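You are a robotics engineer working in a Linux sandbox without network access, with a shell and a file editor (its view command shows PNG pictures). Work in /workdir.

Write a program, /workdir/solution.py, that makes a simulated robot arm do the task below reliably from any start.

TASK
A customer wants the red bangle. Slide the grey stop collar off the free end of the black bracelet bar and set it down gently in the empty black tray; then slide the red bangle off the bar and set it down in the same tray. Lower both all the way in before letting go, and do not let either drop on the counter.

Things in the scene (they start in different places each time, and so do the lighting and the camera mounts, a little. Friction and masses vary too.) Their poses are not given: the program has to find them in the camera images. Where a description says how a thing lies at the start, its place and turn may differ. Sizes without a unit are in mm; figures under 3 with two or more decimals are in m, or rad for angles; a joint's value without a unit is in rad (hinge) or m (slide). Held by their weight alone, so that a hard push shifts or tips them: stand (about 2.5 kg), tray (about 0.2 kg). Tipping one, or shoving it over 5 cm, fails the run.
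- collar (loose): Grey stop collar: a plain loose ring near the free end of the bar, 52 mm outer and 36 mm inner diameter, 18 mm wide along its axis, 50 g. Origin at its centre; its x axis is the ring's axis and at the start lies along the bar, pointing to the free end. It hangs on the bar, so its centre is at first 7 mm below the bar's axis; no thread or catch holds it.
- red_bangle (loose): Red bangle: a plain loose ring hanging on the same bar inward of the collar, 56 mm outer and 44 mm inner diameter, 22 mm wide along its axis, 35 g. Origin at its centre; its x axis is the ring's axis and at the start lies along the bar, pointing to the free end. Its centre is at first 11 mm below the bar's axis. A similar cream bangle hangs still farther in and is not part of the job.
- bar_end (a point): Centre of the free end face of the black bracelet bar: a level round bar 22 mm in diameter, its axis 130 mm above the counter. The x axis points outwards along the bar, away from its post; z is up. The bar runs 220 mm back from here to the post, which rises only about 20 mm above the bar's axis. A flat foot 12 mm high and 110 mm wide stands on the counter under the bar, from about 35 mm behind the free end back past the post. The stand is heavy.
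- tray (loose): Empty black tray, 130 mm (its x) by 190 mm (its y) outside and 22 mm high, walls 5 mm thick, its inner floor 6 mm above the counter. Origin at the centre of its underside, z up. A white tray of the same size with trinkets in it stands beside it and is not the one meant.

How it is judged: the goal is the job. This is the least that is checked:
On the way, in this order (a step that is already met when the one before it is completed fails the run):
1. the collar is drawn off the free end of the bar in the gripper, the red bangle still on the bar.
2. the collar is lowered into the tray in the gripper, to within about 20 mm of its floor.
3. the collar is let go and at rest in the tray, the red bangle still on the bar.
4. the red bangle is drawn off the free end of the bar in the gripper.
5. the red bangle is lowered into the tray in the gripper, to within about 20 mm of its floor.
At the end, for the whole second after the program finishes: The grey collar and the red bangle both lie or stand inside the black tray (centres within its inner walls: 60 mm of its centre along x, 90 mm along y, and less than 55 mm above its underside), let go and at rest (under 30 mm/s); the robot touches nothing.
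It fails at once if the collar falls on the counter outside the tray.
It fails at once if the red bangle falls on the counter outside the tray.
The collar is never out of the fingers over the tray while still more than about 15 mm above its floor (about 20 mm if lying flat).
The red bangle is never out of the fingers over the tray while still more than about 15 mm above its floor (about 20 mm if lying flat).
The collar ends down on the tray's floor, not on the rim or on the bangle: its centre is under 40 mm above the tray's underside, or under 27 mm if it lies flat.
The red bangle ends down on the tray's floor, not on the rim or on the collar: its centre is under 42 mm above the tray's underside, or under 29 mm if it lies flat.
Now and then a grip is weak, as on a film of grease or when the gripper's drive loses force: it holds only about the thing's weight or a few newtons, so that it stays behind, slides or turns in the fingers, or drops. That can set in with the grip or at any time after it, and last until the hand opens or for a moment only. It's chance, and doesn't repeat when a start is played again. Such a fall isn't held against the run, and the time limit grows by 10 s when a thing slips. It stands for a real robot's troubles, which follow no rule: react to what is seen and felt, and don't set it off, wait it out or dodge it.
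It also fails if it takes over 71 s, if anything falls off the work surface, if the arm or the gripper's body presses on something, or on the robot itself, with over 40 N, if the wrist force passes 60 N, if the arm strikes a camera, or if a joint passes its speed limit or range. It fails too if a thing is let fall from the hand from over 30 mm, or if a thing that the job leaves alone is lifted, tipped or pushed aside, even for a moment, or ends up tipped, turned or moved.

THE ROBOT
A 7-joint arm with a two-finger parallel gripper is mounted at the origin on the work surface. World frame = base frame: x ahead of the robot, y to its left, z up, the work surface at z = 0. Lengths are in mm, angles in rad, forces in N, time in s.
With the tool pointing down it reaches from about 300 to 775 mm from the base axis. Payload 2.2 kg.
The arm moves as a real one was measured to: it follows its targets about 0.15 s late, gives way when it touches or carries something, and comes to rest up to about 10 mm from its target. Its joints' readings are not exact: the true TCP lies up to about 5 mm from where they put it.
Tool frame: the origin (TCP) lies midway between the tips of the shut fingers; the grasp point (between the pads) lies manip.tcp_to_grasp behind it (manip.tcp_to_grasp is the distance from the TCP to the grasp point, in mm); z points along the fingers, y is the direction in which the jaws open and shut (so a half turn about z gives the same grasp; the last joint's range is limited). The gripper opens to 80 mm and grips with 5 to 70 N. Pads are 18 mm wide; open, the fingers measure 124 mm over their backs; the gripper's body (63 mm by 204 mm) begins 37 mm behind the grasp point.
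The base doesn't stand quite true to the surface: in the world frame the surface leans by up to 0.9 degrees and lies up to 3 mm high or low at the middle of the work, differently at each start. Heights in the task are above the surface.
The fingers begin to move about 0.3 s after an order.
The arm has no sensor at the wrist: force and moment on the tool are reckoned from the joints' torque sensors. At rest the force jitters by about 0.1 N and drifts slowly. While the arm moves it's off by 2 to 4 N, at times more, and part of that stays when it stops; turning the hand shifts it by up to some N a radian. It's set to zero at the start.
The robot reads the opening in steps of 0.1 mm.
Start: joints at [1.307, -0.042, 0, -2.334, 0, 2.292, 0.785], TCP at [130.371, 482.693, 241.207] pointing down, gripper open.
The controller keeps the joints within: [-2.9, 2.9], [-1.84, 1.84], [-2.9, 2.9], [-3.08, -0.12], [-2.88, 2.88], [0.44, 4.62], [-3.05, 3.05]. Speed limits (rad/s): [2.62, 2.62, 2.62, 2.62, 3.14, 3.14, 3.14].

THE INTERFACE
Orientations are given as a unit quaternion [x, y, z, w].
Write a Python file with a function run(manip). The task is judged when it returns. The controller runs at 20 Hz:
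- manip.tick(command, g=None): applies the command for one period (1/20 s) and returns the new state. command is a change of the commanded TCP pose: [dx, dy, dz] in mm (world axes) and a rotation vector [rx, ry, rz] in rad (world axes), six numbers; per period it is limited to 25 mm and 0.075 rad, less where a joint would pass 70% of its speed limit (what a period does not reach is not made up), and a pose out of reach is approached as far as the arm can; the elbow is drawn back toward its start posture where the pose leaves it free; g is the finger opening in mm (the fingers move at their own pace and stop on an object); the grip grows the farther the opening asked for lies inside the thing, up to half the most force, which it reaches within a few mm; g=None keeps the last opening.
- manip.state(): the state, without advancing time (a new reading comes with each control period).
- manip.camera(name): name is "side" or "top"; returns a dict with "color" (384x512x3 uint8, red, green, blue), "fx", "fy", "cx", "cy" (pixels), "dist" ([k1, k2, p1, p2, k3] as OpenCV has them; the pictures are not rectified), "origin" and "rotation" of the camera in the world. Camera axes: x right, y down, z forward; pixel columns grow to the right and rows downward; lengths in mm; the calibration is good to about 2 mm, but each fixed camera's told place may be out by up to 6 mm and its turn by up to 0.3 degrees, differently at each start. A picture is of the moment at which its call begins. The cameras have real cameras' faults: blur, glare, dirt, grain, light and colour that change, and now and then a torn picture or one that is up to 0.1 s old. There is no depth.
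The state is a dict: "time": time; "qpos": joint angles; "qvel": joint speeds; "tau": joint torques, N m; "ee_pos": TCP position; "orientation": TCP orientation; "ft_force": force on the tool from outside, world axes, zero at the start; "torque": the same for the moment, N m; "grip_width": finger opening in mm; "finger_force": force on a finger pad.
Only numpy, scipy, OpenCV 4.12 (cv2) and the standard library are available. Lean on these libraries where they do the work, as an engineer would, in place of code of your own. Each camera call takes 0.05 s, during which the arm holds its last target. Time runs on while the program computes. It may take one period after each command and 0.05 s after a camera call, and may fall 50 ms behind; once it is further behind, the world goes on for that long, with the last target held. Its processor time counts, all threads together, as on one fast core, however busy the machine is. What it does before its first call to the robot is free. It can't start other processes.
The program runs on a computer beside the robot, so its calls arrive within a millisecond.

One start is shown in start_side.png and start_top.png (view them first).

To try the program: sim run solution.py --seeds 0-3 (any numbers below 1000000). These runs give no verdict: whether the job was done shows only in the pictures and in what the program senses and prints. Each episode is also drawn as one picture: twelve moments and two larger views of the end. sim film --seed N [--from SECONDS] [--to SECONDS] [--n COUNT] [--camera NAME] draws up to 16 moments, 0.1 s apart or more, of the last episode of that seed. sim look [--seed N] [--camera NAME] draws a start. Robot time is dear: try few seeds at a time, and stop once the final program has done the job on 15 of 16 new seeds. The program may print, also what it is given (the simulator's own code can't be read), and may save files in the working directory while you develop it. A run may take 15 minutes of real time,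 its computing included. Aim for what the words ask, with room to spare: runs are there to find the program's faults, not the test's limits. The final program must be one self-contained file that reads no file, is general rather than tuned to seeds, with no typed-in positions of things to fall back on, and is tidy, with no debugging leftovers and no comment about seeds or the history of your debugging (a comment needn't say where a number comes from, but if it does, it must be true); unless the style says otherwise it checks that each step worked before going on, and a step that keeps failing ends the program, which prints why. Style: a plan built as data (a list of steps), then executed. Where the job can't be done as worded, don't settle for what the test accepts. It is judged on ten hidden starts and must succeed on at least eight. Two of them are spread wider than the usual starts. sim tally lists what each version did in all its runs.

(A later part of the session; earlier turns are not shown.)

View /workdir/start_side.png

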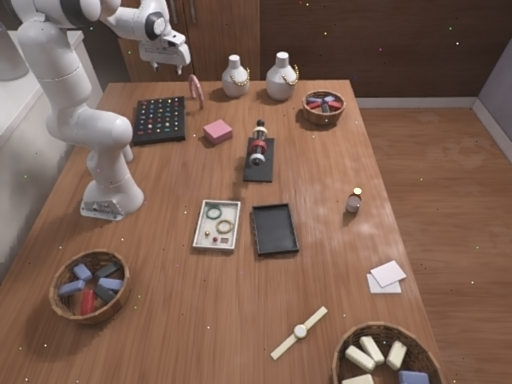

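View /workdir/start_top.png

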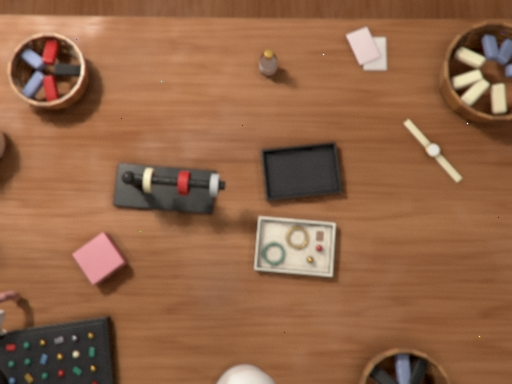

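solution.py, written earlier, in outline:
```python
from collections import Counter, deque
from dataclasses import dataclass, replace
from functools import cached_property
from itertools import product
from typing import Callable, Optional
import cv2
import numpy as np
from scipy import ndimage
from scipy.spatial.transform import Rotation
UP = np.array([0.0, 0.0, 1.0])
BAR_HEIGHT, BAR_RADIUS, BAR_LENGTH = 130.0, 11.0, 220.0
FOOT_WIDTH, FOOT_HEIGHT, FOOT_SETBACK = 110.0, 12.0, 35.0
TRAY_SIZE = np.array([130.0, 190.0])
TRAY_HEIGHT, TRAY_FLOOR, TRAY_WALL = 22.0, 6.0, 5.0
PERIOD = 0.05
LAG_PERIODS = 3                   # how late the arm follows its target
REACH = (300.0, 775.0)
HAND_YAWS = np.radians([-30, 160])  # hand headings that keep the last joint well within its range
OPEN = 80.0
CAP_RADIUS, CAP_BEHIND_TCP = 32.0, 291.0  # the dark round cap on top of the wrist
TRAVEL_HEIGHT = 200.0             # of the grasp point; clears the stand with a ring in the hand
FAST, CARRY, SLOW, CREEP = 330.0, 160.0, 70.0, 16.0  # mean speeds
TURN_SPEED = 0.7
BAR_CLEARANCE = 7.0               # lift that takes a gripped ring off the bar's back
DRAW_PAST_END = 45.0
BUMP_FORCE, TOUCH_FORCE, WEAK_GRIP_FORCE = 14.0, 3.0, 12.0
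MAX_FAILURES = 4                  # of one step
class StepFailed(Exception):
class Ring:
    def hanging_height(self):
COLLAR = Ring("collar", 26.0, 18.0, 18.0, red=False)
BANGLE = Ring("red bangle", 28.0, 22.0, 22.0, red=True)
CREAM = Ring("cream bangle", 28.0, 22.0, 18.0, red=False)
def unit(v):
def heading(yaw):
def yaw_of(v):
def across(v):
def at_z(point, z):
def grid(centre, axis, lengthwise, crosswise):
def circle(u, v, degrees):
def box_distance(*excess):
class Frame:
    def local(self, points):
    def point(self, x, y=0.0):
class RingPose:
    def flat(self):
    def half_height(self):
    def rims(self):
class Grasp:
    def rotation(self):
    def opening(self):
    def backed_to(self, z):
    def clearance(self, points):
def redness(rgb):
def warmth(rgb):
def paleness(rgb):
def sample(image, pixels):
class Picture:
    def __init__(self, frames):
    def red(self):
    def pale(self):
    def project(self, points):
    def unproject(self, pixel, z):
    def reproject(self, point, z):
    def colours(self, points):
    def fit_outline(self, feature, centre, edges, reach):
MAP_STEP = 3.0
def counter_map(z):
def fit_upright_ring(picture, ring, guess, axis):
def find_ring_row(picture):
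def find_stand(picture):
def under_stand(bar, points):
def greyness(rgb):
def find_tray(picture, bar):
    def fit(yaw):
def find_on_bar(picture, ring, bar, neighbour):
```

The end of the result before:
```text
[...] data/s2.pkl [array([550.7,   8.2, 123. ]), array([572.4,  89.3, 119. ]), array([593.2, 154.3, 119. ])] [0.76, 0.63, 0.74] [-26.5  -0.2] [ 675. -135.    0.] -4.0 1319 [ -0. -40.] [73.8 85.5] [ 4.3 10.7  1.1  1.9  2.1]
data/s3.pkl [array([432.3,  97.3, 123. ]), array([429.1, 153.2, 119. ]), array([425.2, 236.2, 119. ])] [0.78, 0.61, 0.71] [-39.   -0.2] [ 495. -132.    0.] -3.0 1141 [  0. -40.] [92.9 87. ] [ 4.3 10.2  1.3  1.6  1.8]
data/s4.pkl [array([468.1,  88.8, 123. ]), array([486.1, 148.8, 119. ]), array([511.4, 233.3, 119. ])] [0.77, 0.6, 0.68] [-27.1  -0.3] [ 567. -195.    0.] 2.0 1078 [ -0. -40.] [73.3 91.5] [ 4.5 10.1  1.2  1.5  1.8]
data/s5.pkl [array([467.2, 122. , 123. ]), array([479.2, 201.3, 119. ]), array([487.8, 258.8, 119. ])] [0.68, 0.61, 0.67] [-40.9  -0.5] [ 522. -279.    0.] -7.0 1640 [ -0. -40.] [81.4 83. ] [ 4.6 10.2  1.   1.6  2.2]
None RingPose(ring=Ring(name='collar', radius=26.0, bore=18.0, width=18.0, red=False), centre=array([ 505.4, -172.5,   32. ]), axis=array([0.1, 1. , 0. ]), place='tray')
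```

```bash
cd /workdir; mkdir -p runs; cat > devhead.py <<'E'

# ======== dev logging ========
import pickle as _pk, time as _tm
_run=run
DROP=None
def run(manip):
    np.set_printoptions(precision=1,suppress=True,linewidth=200)
    log=[];frames=[];cur=['',None];done=[]
    class M:
        tcp_to_grasp=manip.tcp_to_grasp
        def state(s): return manip.state()
        def camera(s,n):
            c=manip.camera(n);frames.append((cur[0],manip.state(),c));return c
        def tick(s,c,g=None):
            j=cur[1]
            if DROP and not done and j and DROP(cur[0],j):
                done.append(1);print('   DEV opens the hand');w=j.grasp.width
                for i in range(4): manip.tick(c,w+6)
                for i in range(3): manip.tick(c,w-14)
            st=manip.tick(c,g);log.append((cur[0],st,j.arm.trail[0][0] if j else None));return st
    def wrap(a):
        def f(job,ring):
            cur[0]=step_name(a,ring);cur[1]=job;n=len(log);t=job.arm.state['time']
            try: a(job,ring)
            finally:
                s=job.arm.state;L=log[n:];x=''
                if L:
                    F=np.array([l[1]['ft_force'] for l in L]);E=np.array([l[1]['ee_pos']-8.8*Rotation.from_quat(l[1]['orientation']).apply(UP)-l[2] for l in L])
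                    x=f"maxE{abs(E).max(0)} dF{abs(F-F[0]).max(0)}"
                nm=a.__name__
                if nm in('locate','confirm'): p=job.poses[ring];x=f"{p.place} flat={p.flat} c{p.centre} tray{job.tray.local(p.centre)} bar{job.bar.local(p.centre)} yaw{np.degrees(yaw_of(p.axis)):.0f}"
                if nm=='approach': x=f"off{job.offset} yaw{np.degrees(job.grasp.yaw):.0f} tilt{np.degrees(job.grasp.tilt):.0f} w{job.grasp.width}"
                if nm=='grip': x+=f" err{job.point-job.grasp.point} w{s['grip_width']:.1f} f{s['finger_force']:.0f}"
                if nm in('lower','release'): x+=f" spot{job.tray.local(job.spot.point)} err{job.point-job.spot.point} w{s['grip_width']:.1f}"
                print(f"{s['time']:5.1f} +{s['time']-t:3.1f} {cur[0][:16]:16}",x)
                if SNAP and nm in('grip','take','lower'):
                    frames.append((cur[0]+' side',manip.state(),manip.camera('side')))
        f.__name__=a.__name__;return f
    G=globals();W={}
    for st in PLAN: W.setdefault(st.action,wrap(st.action))
    for a in W:
        if a.__name__!='locate': G[a.__name__]=W[a]
    PLAN[:]=[Step(W[st.action],st.ring) for st in PLAN]
    try: _run(M())
    finally:
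        k=f"{frames[0][2]['origin'][0]:.2f}_{_tm.time_ns()%10000}";print('id',k);_pk.dump((log,frames),open(f'/workdir/runs/{k}.pkl','wb'))
SNAP=True
E
cat solution.py devhead.py > dev.py; sim run dev.py --seeds 0-1
```

```text
seed 0: ran (45.45 s, 0.9 s of it while the program computed)
  peaks (forces smoothed over 0.04 s; joint_speed as a share of its limit): {'wrist_N': 4.84, 'joint_speed': 0.38}
  printed:
      0.1 +0.1 survey           
      1.0 +0.9 locate collar    bar flat=False c[600.7 -15.6 123. ] tray[170.1 177.9] bar[-21.    0.2] yaw-109
      4.4 +3.4 approach collar  off[-4.2  0.8 -0. ] yaw71 tilt0 w52.0
      7.1 +2.7 grip collar      maxE[6.1 0.9 5.8] dF[2.2 1.8 3.3] err[ 1.3 -0.1 -1. ] w51.7 f35
      9.4 +2.4 take collar      maxE[5.2 1.7 4.3] dF[2.2 3.1 3.1]
     11.3 +1.8 carry collar     maxE[3.2 3.5 3.5] dF[4.2 2.8 2.4]
     15.6 +4.3 lower collar     maxE[ 7.   4.2 21.8] dF[3.5 2.3 7.8] spot[ -0. -40.] err[ 1.  -0.4 -3.7] w51.7
     16.5 +0.9 release collar   maxE[0.  0.1 0. ] dF[0.6 0.7 0.5] spot[ -0. -40.] err[ 1.  -0.3 -3.7] w76.0
     21.7 +5.2 confirm collar   tray flat=False c[ 424.6 -230.    32. ] tray[ -0.4 -41. ] bar[239.4 -95.6] yaw88
     21.9 +0.2 locate red bangl bar flat=False c[627.1  61.  119. ] tray[194.5 255.2] bar[-102.    -0.2] yaw-109
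     25.1 +3.2 approach red ban off[-4.7  0.7  0. ] yaw71 tilt0 w56.0
     29.5 +4.4 grip red bangle  maxE[6.7 0.7 6. ] dF[3.5 2.1 3.4] err[-0.7 -0.1  1.1] w56.2 f35
     32.7 +3.2 take red bangle  maxE[2.5 1.1 1.7] dF[2.1 2.5 2.2]
     34.2 +1.5 carry red bangle maxE[3.5 3.9 3. ] dF[3.2 3.9 2.8]
     38.2 +4.0 lower red bangle maxE[ 5.4  4.  20. ] dF[ 3.8  2.8 10.8] spot[ 0. 40.] err[ 3.5 -1.1 -0.5] w56.2
     39.1 +0.9 release red bang maxE[0.1 0.  0. ] dF[0.3 0.9 0.3] spot[ 0. 40.] err[ 3.6 -1.1 -0.5] w79.9
     44.0 +4.9 confirm red bang tray flat=False c[ 428.7 -150.7   34. ] tray[ 1.7 38.3] bar[ 163.2 -117.7] yaw87
    44.0 s: the collar and the red bangle are in the black tray.
    id 303.86_6969
seed 1: ran (47.01 s, 0.76 s of it while the program computed)
  peaks (forces smoothed over 0.04 s; joint_speed as a share of its limit): {'wrist_N': 4.36, 'joint_speed': 0.46}
  printed:
      0.1 +0.1 survey           
      0.8 +0.7 locate collar    bar flat=False c[588.2  -6.2 123. ] tray[-103.3  141.6] bar[-34.7  -0.3] yaw-71
      4.1 +3.3 approach collar  off[ 5.9 -5.9  0. ] yaw109 tilt0 w52.0
      8.5 +4.3 grip collar      maxE[10.   0.5  7.4] dF[2.6 3.7 3.4] err[-2.1  0.2  1.4] w51.7 f35
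     10.7 +2.2 take collar      maxE[3.9 0.9 5.7] dF[3.9 3.1 3.5]
     12.0 +1.4 carry collar     maxE[5.8 2.7 4.3] dF[2.6 3.9 2.3]
     16.8 +4.8 lower collar     maxE[ 7.   2.7 18. ] dF[3.2 2.9 6.7] spot[ -0. -40.] err[ 1.4 -0.6  0.1] w51.7
     17.7 +0.9 release collar   maxE[0.1 0.  0.3] dF[0.9 0.5 1.1] spot[ -0. -40.] err[ 1.5 -0.6 -0.1] w76.0
     23.0 +5.2 confirm collar   tray flat=False c[ 683.5 -190.5   32. ] tray[  1.5 -37.4] bar[170.5  30.3] yaw83
     23.2 +0.2 locate red bangl bar flat=False c[563.8  61.  119. ] tray[-131.3  207.4] bar[-106.1   -1.8] yaw-71
     26.4 +3.2 approach red ban off[ 5.4 -5.3  0. ] yaw109 tilt0 w56.0
     30.7 +4.2 grip red bangle  maxE[9.2 1.1 7.5] dF[2.1 2.5 2.5] err[-2.  -0.   1.4] w56.0 f35
     33.9 +3.2 take red bangle  maxE[3.1 0.7 4.6] dF[2.2 3.4 2.5]
     35.4 +1.5 carry red bangle maxE[8.7 1.3 7.5] dF[3.8 1.8 1.7]
     39.7 +4.3 lower red bangle maxE[11.1  2.6 18.3] dF[3.7 2.6 4.9] spot[ 0. 40.] err[ 0.2  0.  -0.2] w56.0
     40.6 +0.9 release red bang maxE[0.7 0.2 1.7] dF[1.2 0.5 3.2] spot[ 0. 40.] err[-0.5 -0.1 -1.9] w79.9
     45.6 +5.0 confirm red bang tray flat=False c[ 683.2 -111.4   34. ] tray[-3.  41.5] bar[95.6 55.5] yaw88
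    45.6 s: the collar and the red bangle are in the black tray.
    id 301.54_9348
seed 0 drawn, picture: /workdir/pics/film_9_0.png
seed 1 drawn, picture: /workdir/pics/film_9_1.png
2 run
```

View /workdir/pics/film_9_1.png

```bash
cd /workdir; cat > a4.py <<'E'
import pickle,sys,glob
from solution import *
np.set_printoptions(precision=1,suppress=True,linewidth=200)
log,frames=pickle.load(open(glob.glob('runs/'+sys.argv[1]+'*')[0],'rb'))
for i,(n,s,due) in enumerate(log):
    if float(sys.argv[2])<s['time']<float(sys.argv[3]) and i%int(sys.argv[4])==0:
        R=Rotation.from_quat(s['orientation']);p=s['ee_pos']-8.8*R.apply(UP)
        print(n[:9],round(s['time'],2),p,p-due,np.degrees(R.apply(UP)[:2]),s['ft_force'],round(s['grip_width'],1),round(s['finger_force'],1))
E
python3 a4.py 301.54 3.5 20 2
```

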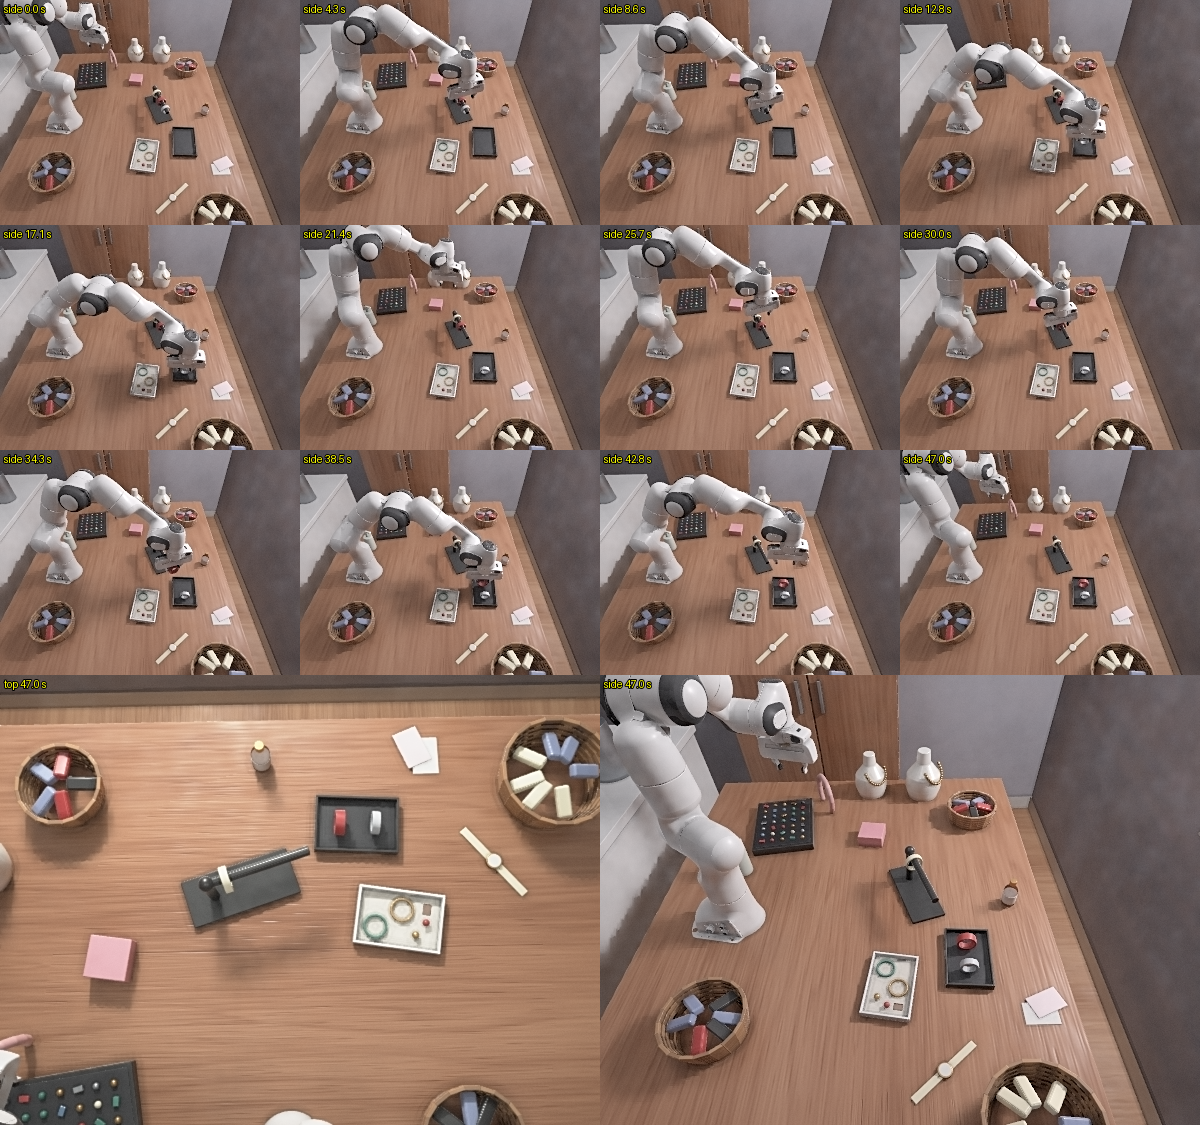

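```text
approach  3.58 [589.   -0.6 199. ] [ 0.7  5.5 -1. ] [-0.3  0.7] [ 2.6  4.9 -0.5] 76.0 0.0
approach  3.68 [589.   -3.3 198.7] [ 0.8  2.9 -1.3] [-0.3  0.8] [ 1.7  3.8 -1.6] 76.0 0.0
approach  3.78 [589.2  -5.8 198.5] [ 1.   0.4 -1.5] [-0.2  0.9] [ 1.3  4.8 -2.1] 76.0 0.0
approach  3.88 [589.5  -6.9 198.3] [ 1.3 -0.8 -1.7] [-0.2  1. ] [ 1.   4.1 -0.8] 76.0 0.0
approach  3.98 [589.7  -6.6 198. ] [ 1.5 -0.5 -2. ] [-0.2  1. ] [ 0.7  3.9 -0.1] 76.0 0.0
grip coll 4.23 [590.   -6.2 197.7] [ 1.8 -0.1 -2.3] [-0.2  1. ] [ 1.1  3.7 -1.7] 76.0 0.0
grip coll 4.33 [590.   -6.6 197.6] [ 1.7 -0.3 -1.6] [-0.2  0.9] [ 0.2  4.2 -1.1] 76.0 0.0
grip coll 4.43 [590.   -7.2 196.3] [0.6 0.2 2.9] [-0.1  0.7] [ 0.6  2.7 -1. ] 76.0 0.0
grip coll 4.53 [589.9  -8.7 189.9] [-1.3  0.4  5.9] [-0.1  0.5] [1. 3. 0.] 76.0 0.0
grip coll 4.63 [590.3 -10.7 179.2] [-2.6  0.2  4.6] [-0.2  0.2] [1.3 2.1 0.7] 76.0 0.0
grip coll 4.73 [591.4 -12.1 168.7] [-2.6 -0.2 -0.1] [-0.2 -0.1] [ 2.2  3.1 -0.6] 76.0 0.0
grip coll 4.83 [592.3 -12.4 163. ] [-1.8 -0.4 -5. ] [-0.1 -0.2] [2.3 2.8 1. ] 76.0 0.0
grip coll 4.93 [593.7 -11.9 163. ] [-0.4  0.1 -5. ] [ 0.1 -0.2] [1.  1.9 0. ] 76.0 0.0
grip coll 5.03 [596.2 -11.8 165.2] [ 2.1  0.3 -2.8] [ 0.4 -0.2] [2.  2.7 1.2] 76.0 0.0
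grip coll 5.13 [598.  -12.  166.8] [ 3.9  0.  -1.2] [ 0.7 -0.2] [2.4 3.6 1.4] 76.0 0.0
grip coll 5.23 [598.6 -12.3 167.1] [ 4.5 -0.3 -0.9] [ 0.7 -0.2] [2.  4.8 1.7] 76.0 0.0
grip coll 5.33 [598.5 -12.5 166.9] [ 4.4 -0.5 -1.1] [ 0.7 -0.1] [1.7 4.6 1.3] 76.0 0.0
grip coll 5.43 [598.5 -12.5 166.7] [ 4.4 -0.5 -1.3] [ 0.7 -0.1] [1.4 3.2 1.6] 76.0 0.0
grip coll 5.53 [598.4 -12.3 166.5] [ 4.3 -0.3 -1.5] [ 0.6 -0.1] [1.8 3.6 1.6] 76.0 0.0
grip coll 5.63 [598.4 -12.1 166.4] [ 4.3 -0.1 -1.6] [ 0.6 -0.1] [0.8 3.2 1.5] 76.0 0.0
grip coll 5.73 [598.1 -12.  166.6] [ 4.   0.  -1.4] [ 0.6 -0.1] [0.9 3.3 2. ] 76.0 0.0
grip coll 5.83 [596.9 -12.  167.1] [ 2.8  0.1 -0.9] [ 0.5 -0. ] [1.7 2.5 0.4] 76.0 0.0
grip coll 5.93 [595.4 -12.  167.8] [ 1.3  0.  -0.2] [ 0.3 -0. ] [0.8 3.8 0.3] 76.0 0.0
grip coll 6.03 [593.9 -12.  168.1] [-0.2  0.   0.5] [0.2 0. ] [1.  2.3 0.9] 76.0 0.0
grip coll 6.13 [592.1 -12.  166.6] [-2.   0.1  1.6] [-0.1  0.1] [ 1.1  3.1 -0.6] 76.0 0.0
grip coll 6.23 [589.  -11.8 163.6] [-5.1  0.2  3.6] [-0.5  0.1] [1.5 3.5 0.4] 76.0 0.0
grip coll 6.33 [585.6 -11.6 159.5] [-8.5  0.4  6.3] [-1.   0.2] [0.9 3.1 0.5] 76.0 0.0
grip coll 6.43 [584.1 -11.6 152.9] [-10.    0.4   7.4] [-1.4  0.2] [ 2.1  3.9 -0.2] 76.0 0.0
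grip coll 6.53 [585.1 -11.9 143.1] [-9.   0.1  5.3] [-1.3  0.1] [2.5 3.4 0.2] 76.0 0.0
grip coll 6.63 [587.1 -12.1 131.9] [-7.  -0.1  0.9] [-1.  0.] [3.  3.3 0.4] 76.0 0.0
grip coll 6.73 [590.6 -12.2 123.1] [-3.5 -0.1 -2.9] [-0.6 -0.1] [ 1.7  2.2 -0.9] 76.0 0.0
grip coll 6.83 [594.5 -12.1 118.9] [ 0.4 -0.1 -4.5] [-0.2 -0.1] [ 1.4  4.5 -0.7] 76.0 0.0
grip coll 6.93 [597.7 -12.1 119.3] [ 3.6 -0.1 -3.7] [ 0.1 -0.1] [ 3.5  3.3 -0.4] 76.0 0.0
grip coll 7.03 [599.9 -12.2 121.1] [ 5.8 -0.2 -1.9] [ 0.4 -0.1] [ 3.   1.9 -0.6] 76.0 0.0
grip coll 7.13 [600.4 -12.4 121.5] [ 6.3 -0.3 -1.5] [ 0.4 -0.1] [ 1.5  1.2 -0.2] 76.0 0.0
grip coll 7.23 [600.4 -12.4 121.4] [ 6.3 -0.4 -1.6] [ 0.4 -0.1] [ 1.5  1.  -0.4] 76.0 0.0
grip coll 7.33 [600.2 -12.4 121.2] [ 6.1 -0.3 -1.8] [ 0.4 -0.1] [1.1 1.4 0.3] 76.0 0.0
grip coll 7.43 [599.4 -12.3 120.6] [ 5.2 -0.2 -2.4] [ 0.3 -0.1] [ 0.6  1.8 -0.4] 76.0 0.0
grip coll 7.53 [597.7 -12.2 120.1] [ 3.6 -0.1 -2.9] [ 0.1 -0. ] [ 0.5  2.7 -0. ] 76.0 0.0
grip coll 7.63 [596.  -12.  120.8] [ 1.9 -0.  -2.2] [ 0.1 -0. ] [ 3.5  2.3 -0.5] 76.0 0.0
grip coll 7.73 [594.5 -12.  122.3] [ 0.4  0.1 -0.7] [ 0.1 -0. ] [3.4 2.8 0.6] 76.0 0.0
grip coll 7.83 [593.4 -11.9 123.9] [-0.7  0.1  0.9] [0.2 0. ] [2.2 2.5 0.3] 76.0 0.0
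grip coll 7.93 [592.7 -11.9 124.7] [-1.4  0.2  1.7] [0.2 0. ] [2.5 1.5 0.1] 76.0 0.0
grip coll 8.03 [592.3 -11.9 124.7] [-1.8  0.2  1.7] [0.1 0. ] [3.3 1.3 0.9] 76.0 0.0
grip coll 8.13 [592.1 -11.8 124.5] [-2.   0.2  1.5] [0.1 0. ] [3.1 1.9 1.1] 69.8 0.0
grip coll 8.23 [592.1 -11.8 124.5] [-2.   0.2  1.5] [0.1 0. ] [3.2 2.3 1.1] 60.3 0.0
grip coll 8.33 [592.  -11.8 124.4] [-2.1  0.2  1.4] [0.1 0. ] [3.3 1.7 1.4] 51.8 35.0
grip coll 8.43 [592.  -11.8 124.4] [-2.1  0.2  1.4] [0.1 0. ] [3.2 1.8 1.5] 51.7 35.0
take coll 8.58 [592.  -11.8 124.4] [-2.1  0.2  1.4] [0.1 0. ] [3.1 1.7 1.7] 51.7 35.0
take coll 8.68 [592.  -11.8 124.4] [-2.1  0.2  1.4] [0.1 0. ] [3.1 1.7 1.4] 51.7 35.0
take coll 8.78 [592.1 -11.8 124.6] [-2.   0.2  0.3] [0.1 0. ] [2.8 2.8 0.5] 51.7 35.0
take coll 8.88 [592.6 -11.8 125.9] [-1.6  0.2 -1.4] [0.2 0. ] [1.6 2.2 0.6] 51.7 35.0
take coll 8.98 [593.3 -11.8 128.1] [-0.8  0.2 -1.5] [0.5 0. ] [ 1.4  3.4 -1.8] 51.7 35.0
take coll 9.08 [593.9 -11.9 129.7] [-0.2  0.2 -0.3] [0.6 0. ] [ 3.2  1.5 -1.2] 51.7 35.0
take coll 9.18 [594.  -11.9 130.2] [-0.1  0.1  0.2] [0.7 0. ] [ 2.3  1.1 -0.3] 51.7 35.0
take coll 9.28 [594.2 -12.3 130.3] [-0.  -0.   0.3] [ 0.7 -0. ] [ 1.4  2.7 -0.9] 51.7 35.0
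take coll 9.38 [594.5 -14.  130.8] [-0.3  0.1  0.8] [ 0.7 -0. ] [ 1.   2.9 -1.4] 51.7 35.0
take coll 9.48 [595.  -17.7 131.8] [-1.1  0.1  1.8] [ 0.6 -0.1] [ 2.9  1.8 -1.1] 51.7 35.0
take coll 9.58 [595.8 -23.2 133.3] [-2.1 -0.1  3.3] [ 0.5 -0.2] [ 0.7  4.9 -0.3] 51.7 35.0
take coll 9.68 [596.9 -30.  135.1] [-3.3 -0.3  5.1] [ 0.4 -0.2] [ 2.8  3.4 -0.3] 51.7 35.0
take coll 9.78 [598.9 -37.8 135.7] [-3.9 -0.5  5.7] [ 0.3 -0.2] [-0.8  1.9 -0.5] 51.7 35.0
take coll 9.88 [602.1 -46.2 134.3] [-3.6 -0.7  4.3] [ 0.2 -0.3] [ 0.6  3.4 -1.2] 51.7 35.0
take coll 9.98 [606.2 -54.7 131.6] [-2.4 -0.8  1.6] [ 0.1 -0.3] [ 1.1  2.5 -1.5] 51.7 35.0
take coll 10.08 [610.6 -62.9 128.8] [-0.8 -0.8 -1.2] [ 0.  -0.3] [ 3.   2.4 -0.2] 51.7 35.0
take coll 10.18 [614.9 -70.4 127.1] [ 0.8 -0.7 -2.9] [-0.  -0.4] [ 3.9  3.4 -1.1] 51.7 35.0
take coll 10.28 [618.3 -76.9 126.9] [ 1.9 -0.6 -3.1] [-0.1 -0.4] [ 1.7  2.8 -0.5] 51.7 35.0
take coll 10.38 [620.5 -81.8 127.9] [ 2.4 -0.3 -2.1] [-0.1 -0.3] [1.4 3.2 0.1] 51.7 35.0
take coll 10.48 [621.6 -85.1 129.3] [ 2.1  0.1 -0.7] [-0.2 -0.3] [3.  4.4 1.3] 51.7 35.0
take coll 10.58 [621.8 -86.7 130.1] [1.7 0.4 0.1] [-0.2 -0.2] [ 2.3  4.1 -1.2] 51.7 35.0
take coll 10.68 [621.7 -86.8 130. ] [ 1.5  0.6 -0. ] [-0.2 -0.1] [ 2.3  3.4 -1.5] 51.7 35.0
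carry col 10.83 [621.7 -86.5 130. ] [ 1.5  0.8 -0. ] [-0.2 -0.1] [ 3.2  3.1 -1.1] 51.7 35.0
carry col 10.93 [621.6 -87.5 130. ] [ 1.   0.4 -0. ] [-0.2 -0.1] [ 2.6  3.1 -2. ] 51.7 35.0
carry col 11.03 [621.8 -91.7 130.5] [-1.4  0.6  0.5] [-0.1 -0.1] [ 2.1  5.  -1.4] 51.7 35.0
carry col 11.13 [ 624.8 -100.7  132.2] [-3.6  0.2  2.2] [ 0.2 -0.1] [ 0.9  2.9 -2.1] 51.7 35.0
carry col 11.23 [ 630.5 -114.1  133.8] [-5.2 -1.2  3.8] [ 0.4 -0.3] [ 0.5  2.7 -0.8] 51.7 35.0
carry col 11.33 [ 638.8 -129.8  134.3] [-5.7 -2.5  4.3] [ 0.5 -0.3] [1.7 2.7 0.9] 51.7 35.0
carry col 11.43 [ 649.  -145.7  133.2] [-5.  -2.6  3.2] [ 0.5 -0.3] [ 0.4  1.8 -1.8] 51.7 35.0
carry col 11.53 [ 660.2 -160.3  131. ] [-3.3 -1.5  1. ] [ 0.5 -0.2] [ 1.   0.9 -0.5] 51.7 35.0
carry col 11.63 [ 671.2 -173.2  128.6] [-1.1  0.  -1.4] [ 0.3 -0. ] [ 0.7  1.8 -1. ] 51.7 35.0
carry col 11.73 [ 680.7 -183.9  126.7] [ 1.2  1.3 -3.3] [0.1 0.1] [ 2.6  2.1 -2.6] 51.7 35.0
carry col 11.83 [ 687.9 -192.   125.8] [ 3.2  1.7 -4.2] [-0.   0.2] [ 1.7 -0.9  0.9] 51.7 35.0
carry col 11.93 [ 692.2 -196.9  126. ] [ 4.7  1.3 -4. ] [-0.2  0.2] [ 1.4  0.6 -0.4] 51.7 35.0
carry col 12.03 [ 693.6 -198.5  126.9] [ 5.8  0.3 -3.1] [-0.4  0.3] [ 1.6 -0.  -0.9] 51.7 35.0
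lower col 12.13 [ 694.  -198.5  127.8] [ 6.2  0.3 -2.2] [-0.4  0.3] [ 1.3  0.7 -0.1] 51.7 35.0
lower col 12.23 [ 693.8 -198.7  127.7] [ 6.   0.1 -1.8] [-0.4  0.3] [0.9 1.6 0.1] 51.7 35.0
lower col 12.33 [ 692.  -198.9  125.7] [ 4.2 -0.1  0.1] [-0.6  0.4] [2.2 0.4 0.7] 51.7 35.0
lower col 12.43 [ 687.2 -198.5  120.2] [-0.6  0.3  1.9] [-1.3  0.6] [-0.3 -0.2  2.8] 51.7 35.0
lower col 12.53 [ 682.6 -197.4  111.5] [-5.2  1.4  3.4] [-1.8  0.8] [1.3 1.8 0.6] 51.7 35.0
lower col 12.63 [ 680.8 -196.6   99.5] [-7.   2.2  3.2] [-1.7  0.8] [0.  2.3 1.6] 51.7 35.0
lower col 12.73 [ 681.2 -196.1   85.1] [-6.6  2.7  1.3] [-1.2  0.7] [1.  2.1 1.3] 51.7 35.0
lower col 12.83 [ 682.3 -196.1   70.6] [-5.5  2.7 -1.3] [-0.7  0.6] [ 4.   0.4 -0.6] 51.7 35.0
lower col 12.93 [ 683.4 -196.7   58.8] [-4.4  2.1 -3. ] [-0.2  0.3] [ 1.1  2.5 -0.9] 51.7 35.0
lower col 13.03 [ 685.6 -197.7   52. ] [-2.2  1.1 -2.4] [0.1 0.1] [0.9 0.7 0.2] 51.7 35.0
lower col 13.13 [ 688.3 -198.8   50.2] [ 0.5 -0.  -0.3] [ 0.4 -0. ] [ 0.7  0.8 -0.3] 51.7 35.0
lower col 13.23 [ 690.9 -199.8   51.7] [ 3.1 -1.   1.7] [ 0.7 -0.2] [ 0.4  2.3 -0.3] 51.7 35.0
lower col 13.33 [ 692.3 -200.3   53.1] [ 4.5 -1.5  3.1] [ 0.9 -0.2] [ 2.   2.3 -0.2] 51.7 35.0
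lower col 13.43 [ 692.2 -200.2   52.8] [ 4.4 -1.4  2.8] [ 0.8 -0.2] [1.9 2.3 0.6] 51.7 35.0
lower col 13.53 [ 691.7 -200.    51.4] [ 3.9 -1.2  1.4] [ 0.7 -0.2] [2.2 1.9 0. ] 51.7 35.0
lower col 13.63 [ 691.1 -199.8   49.7] [ 3.3 -1.  -0.3] [ 0.6 -0.2] [ 1.3  1.1 -1. ] 51.7 35.0
lower col 13.73 [ 690.6 -199.7   48.5] [ 2.8 -0.9 -1.5] [ 0.5 -0.1] [ 1.2  2.8 -1.3] 51.7 35.0
lower col 13.83 [ 690.2 -199.6   48.1] [ 2.4 -0.8 -1.9] [ 0.5 -0.1] [ 2.1  2.6 -2. ] 51.7 35.0
lower col 13.93 [ 690.1 -199.6   47.9] [ 2.3 -0.8 -2.1] [ 0.4 -0.1] [ 1.5  2.9 -2.6] 51.7 35.0
lower col 14.03 [ 690.  -199.6   47.8] [ 2.2 -0.8 -2.2] [ 0.4 -0.1] [ 1.5  2.8 -2. ] 51.7 35.0
lower col 14.13 [ 689.9 -199.5   47.7] [ 2.1 -0.7 -2.3] [ 0.4 -0.1] [ 1.5  2.8 -1.9] 51.7 35.0
lower col 14.23 [ 689.9 -199.5   47.7] [ 2.1 -0.7 -2.3] [ 0.4 -0.1] [ 1.8  3.  -1.7] 51.7 35.0
lower col 14.33 [ 689.9 -199.5   47.7] [ 2.1 -0.7 -2.3] [ 0.4 -0.1] [ 1.5  2.7 -1.7] 51.7 35.0
lower col 14.43 [ 689.9 -199.5   47.7] [ 2.1 -0.7 -2.3] [ 0.4 -0.1] [ 1.3  2.9 -2.1] 51.7 35.0
lower col 14.53 [ 689.7 -199.4   47.7] [ 1.9 -0.6 -2.3] [ 0.3 -0. ] [ 1.3  2.9 -2. ] 51.7 35.0
lower col 14.63 [ 689.4 -199.3   48.1] [ 1.6 -0.5 -1.9] [0.3 0. ] [ 1.5  3.3 -1.6] 51.7 35.0
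lower col 14.73 [ 689.  -199.2   48.8] [ 1.2 -0.4 -1.2] [0.2 0. ] [ 2.1  2.1 -0.2] 51.7 35.0
lower col 14.83 [ 688.2 -198.9   48.4] [ 0.4 -0.1 -1.6] [0.  0.1] [ 2.2  2.9 -0.7] 51.7 35.0
lower col 14.93 [ 686.9 -198.5   47. ] [-1.   0.3 -3. ] [-0.1  0.1] [-0.4  2.7 -0.1] 51.7 35.0
lower col 15.03 [ 685.7 -198.2   45.8] [-2.1  0.6 -4.2] [-0.3  0.1] [ 1.3  0.6 -0.8] 51.7 35.0
lower col 15.13 [ 685.1 -197.9   45.1] [-2.7  0.9 -4.9] [-0.4  0.2] [ 0.8 -0.6  0.8] 51.7 35.0
lower col 15.23 [ 684.6 -197.8   44.7] [-3.2  1.  -5.3] [-0.5  0.2] [ 1.1  0.5 -1.1] 51.7 35.0
lower col 15.33 [ 684.3 -197.7   44.4] [-3.5  1.1 -5.6] [-0.5  0.2] [ 1.1  0.5 -1.6] 51.7 35.0
lower col 15.43 [ 684.1 -197.6   44.1] [-3.7  1.2 -5.9] [-0.5  0.2] [ 1.8  0.7 -0.6] 51.7 35.0
lower col 15.53 [ 683.9 -197.6   43.7] [-3.9  1.2 -6.3] [-0.6  0.2] [ 1.7  0.6 -1.2] 51.7 35.0
lower col 15.63 [ 683.4 -197.5   42.6] [-4.4  1.3 -7.4] [-0.7  0.2] [ 0.6 -0.1 -1.5] 51.7 35.0
lower col 15.73 [ 682.8 -197.3   41. ] [-5.   1.5 -9. ] [-0.8  0.3] [ 0.3  2.  -0.9] 51.7 35.0
lower col 15.83 [ 682.3 -197.2   39.4] [ -5.5   1.6 -10.6] [-0.9  0.3] [-0.3  1.9 -1.5] 51.7 35.0
lower col 15.93 [ 682.8 -197.3   38.3] [ -5.    1.5 -11.7] [-0.9  0.3] [-0.9  2.  -0.5] 51.7 35.0
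lower col 16.03 [ 683.9 -197.6   37.1] [ -3.9   1.2 -12.9] [-0.8  0.2] [-1.9  0.5  0.5] 51.7 35.0
lower col 16.13 [ 685.1 -198.    35.6] [ -2.7   0.8 -14.4] [-0.8  0.2] [ 0.6  0.  -0.4] 51.7 35.0
lower col 16.23 [ 686.2 -198.4   33.8] [ -1.6   0.4 -16.2] [-0.7  0.2] [0.2 1.3 0.6] 51.7 35.0
lower col 16.33 [ 687.2 -198.7   32.1] [ -0.6   0.1 -17.9] [-0.6  0.1] [-1.7  2.6  6.7] 51.7 35.0
lower col 16.43 [ 688.3 -199.    32.1] [  0.5  -0.2 -17.9] [-0.4  0.1] [0.1 0.6 2.9] 51.7 35.0
lower col 16.53 [ 688.8 -199.1   32. ] [  1.   -0.3 -18. ] [-0.3  0.1] [-0.7  2.1  3.9] 51.7 35.0
lower col 16.63 [ 689.  -199.2   32. ] [  1.2  -0.4 -18. ] [-0.2  0. ] [-1.   2.4  3.9] 51.7 35.0
lower col 16.73 [ 689.2 -199.4   32.1] [  1.4  -0.6 -17.9] [-0.2  0. ] [-0.9  1.5  1.8] 51.7 35.0
lower col 16.83 [ 689.2 -199.4   32.1] [  1.4  -0.6 -17.9] [-0.2  0. ] [-1.1  1.5  1.7] 51.7 35.0
release c 16.98 [ 689.2 -199.4   32.1] [ 0.  0. -0.] [-0.2  0. ] [-1.1  1.4  1.9] 51.7 35.0
release c 17.08 [ 689.2 -199.4   32.1] [ 0.  0. -0.] [-0.2  0. ] [-1.1  1.4  2. ] 51.7 35.0
release c 17.18 [ 689.2 -199.4   32.1] [ 0.  0. -0.] [-0.2  0. ] [-1.3  1.6  2. ] 51.7 35.0
release c 17.28 [ 689.3 -199.3   32. ] [ 0.   0.  -0.1] [-0.2  0. ] [-0.7  1.3  1.6] 57.9 0.0
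release c 17.38 [ 689.3 -199.4   31.9] [ 0.   0.  -0.2] [-0.2  0. ] [-0.2  1.3  0.6] 67.4 0.0
release c 17.48 [ 689.3 -199.4   31.9] [ 0.  -0.  -0.3] [-0.1  0. ] [-0.2  1.3  0.9] 74.7 0.0
release c 17.58 [ 689.3 -199.4   31.9] [ 0.  -0.  -0.3] [-0.1  0. ] [-0.2  1.2  1. ] 75.9 0.0
release c 17.68 [ 689.3 -199.4   31.9] [ 0.  -0.  -0.3] [-0.1  0. ] [-0.4  1.3  0.8] 76.0 0.0
confirm c 17.78 [ 689.3 -199.4   31.8] [ 0. -0. -0.] [-0.1  0. ] [-0.2  1.5  0.9] 76.0 0.0
confirm c 17.88 [ 689.3 -199.4   31.9] [ 0. -0.  0.] [-0.1  0. ] [-0.2  1.5  1. ] 76.0 0.0
confirm c 17.98 [ 689.7 -199.5   32.2] [ 0.4 -0.1 -0.9] [-0.1 -0. ] [-1.8  1.5 -0.1] 76.0 0.0
confirm c 18.08 [ 691.3 -200.    33.9] [ 2.  -0.6 -3.1] [ 0.1 -0.1] [-0.4  1.7 -0.8] 76.0 0.0
confirm c 18.18 [ 694.1 -200.8   37.1] [ 4.8 -1.4 -5.5] [ 0.5 -0.2] [ 1.6  0.7 -0.7] 76.0 0.0
confirm c 18.28 [ 696.6 -201.5   42.9] [ 7.3 -2.2 -6.4] [ 1.  -0.3] [ 1.6  2.  -0.4] 76.0 0.0
confirm c 18.38 [ 699.5 -202.3   51.5] [10.1 -3.  -4.5] [ 1.5 -0.5] [0.8 1.5 0.4] 76.0 0.0
confirm c 18.48 [ 699.3 -202.3   60.1] [10.  -2.9 -1.6] [ 1.5 -0.4] [ 1.7  1.7 -0.1] 76.0 0.0
confirm c 18.58 [ 696.2 -201.4   66.5] [ 6.8 -2.   1. ] [ 1.  -0.3] [ 2.4  1.5 -1.5] 76.0 0.0
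confirm c 18.68 [ 691.6 -200.    69.2] [ 2.3 -0.7  2.3] [ 0.5 -0.1] [ 2.1  1.5 -0.2] 76.0 0.0
confirm c 18.78 [ 687.6 -198.8   68.7] [-1.8  0.6  1.8] [-0.   0.1] [ 0.4  1.6 -1.2] 76.0 0.0
confirm c 18.88 [ 685.3 -198.1   67.4] [-4.1  1.3  0.5] [-0.3  0.1] [ 1.5 -0.  -0.3] 76.0 0.0
confirm c 18.98 [ 685.9 -198.2   71.2] [-3.5  1.2 -2.3] [-0.2  0.1] [ 2.2  0.8 -1.1] 76.0 0.0
confirm c 19.08 [ 688.3 -198.8   87. ] [-1.2  0.6 -4.9] [ 0.1 -0. ] [ 1.5  0.8 -2.4] 76.0 0.0
confirm c 19.18 [ 691.6 -199.4  116.6] [ 2.1 -0.  -2. ] [ 0.4 -0. ] [ 1.1  2.9 -1.8] 76.0 0.0
confirm c 19.28 [ 692.8 -199.5  153.3] [ 3.2 -0.1  5.1] [0.5 0. ] [ 3.6  1.5 -0.3] 76.0 0.0
confirm c 19.38 [ 690.5 -198.8  186.2] [ 0.9  0.6 11.2] [0.3 0.2] [2.  0.9 0.7] 76.0 0.0
confirm c 19.48 [ 686.7 -198.   205.7] [-3.   1.4 12.3] [-0.1  0.3] [1.6 0.4 2.5] 76.0 0.0
confirm c 19.58 [ 684.5 -197.8  208.2] [-5.3  1.6  8.2] [-0.5  0.4] [1.6 0.3 1. ] 76.0 0.0
confirm c 19.68 [ 681.4 -197.3  200.4] [-8.3  2.1  0.4] [-1.3  0.5] [-1.2  0.2  0.8] 76.0 0.0
confirm c 19.78 [ 679.9 -197.2  193.3] [-9.8  2.3 -6.7] [-1.9  0.6] [ 1.1  0.1 -0.5] 76.0 0.0
confirm c 19.88 [ 680.2 -196.2  191.6] [-9.6  2.4 -8.4] [-2.   0.6] [ 0.4 -0.9 -2. ] 76.0 0.0
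confirm c 19.98 [ 684.2 -191.2  194.9] [-6.1  0.9 -5.4] [-1.5  0.8] [ 0.8  0.8 -0.8] 78.0 0.0
```

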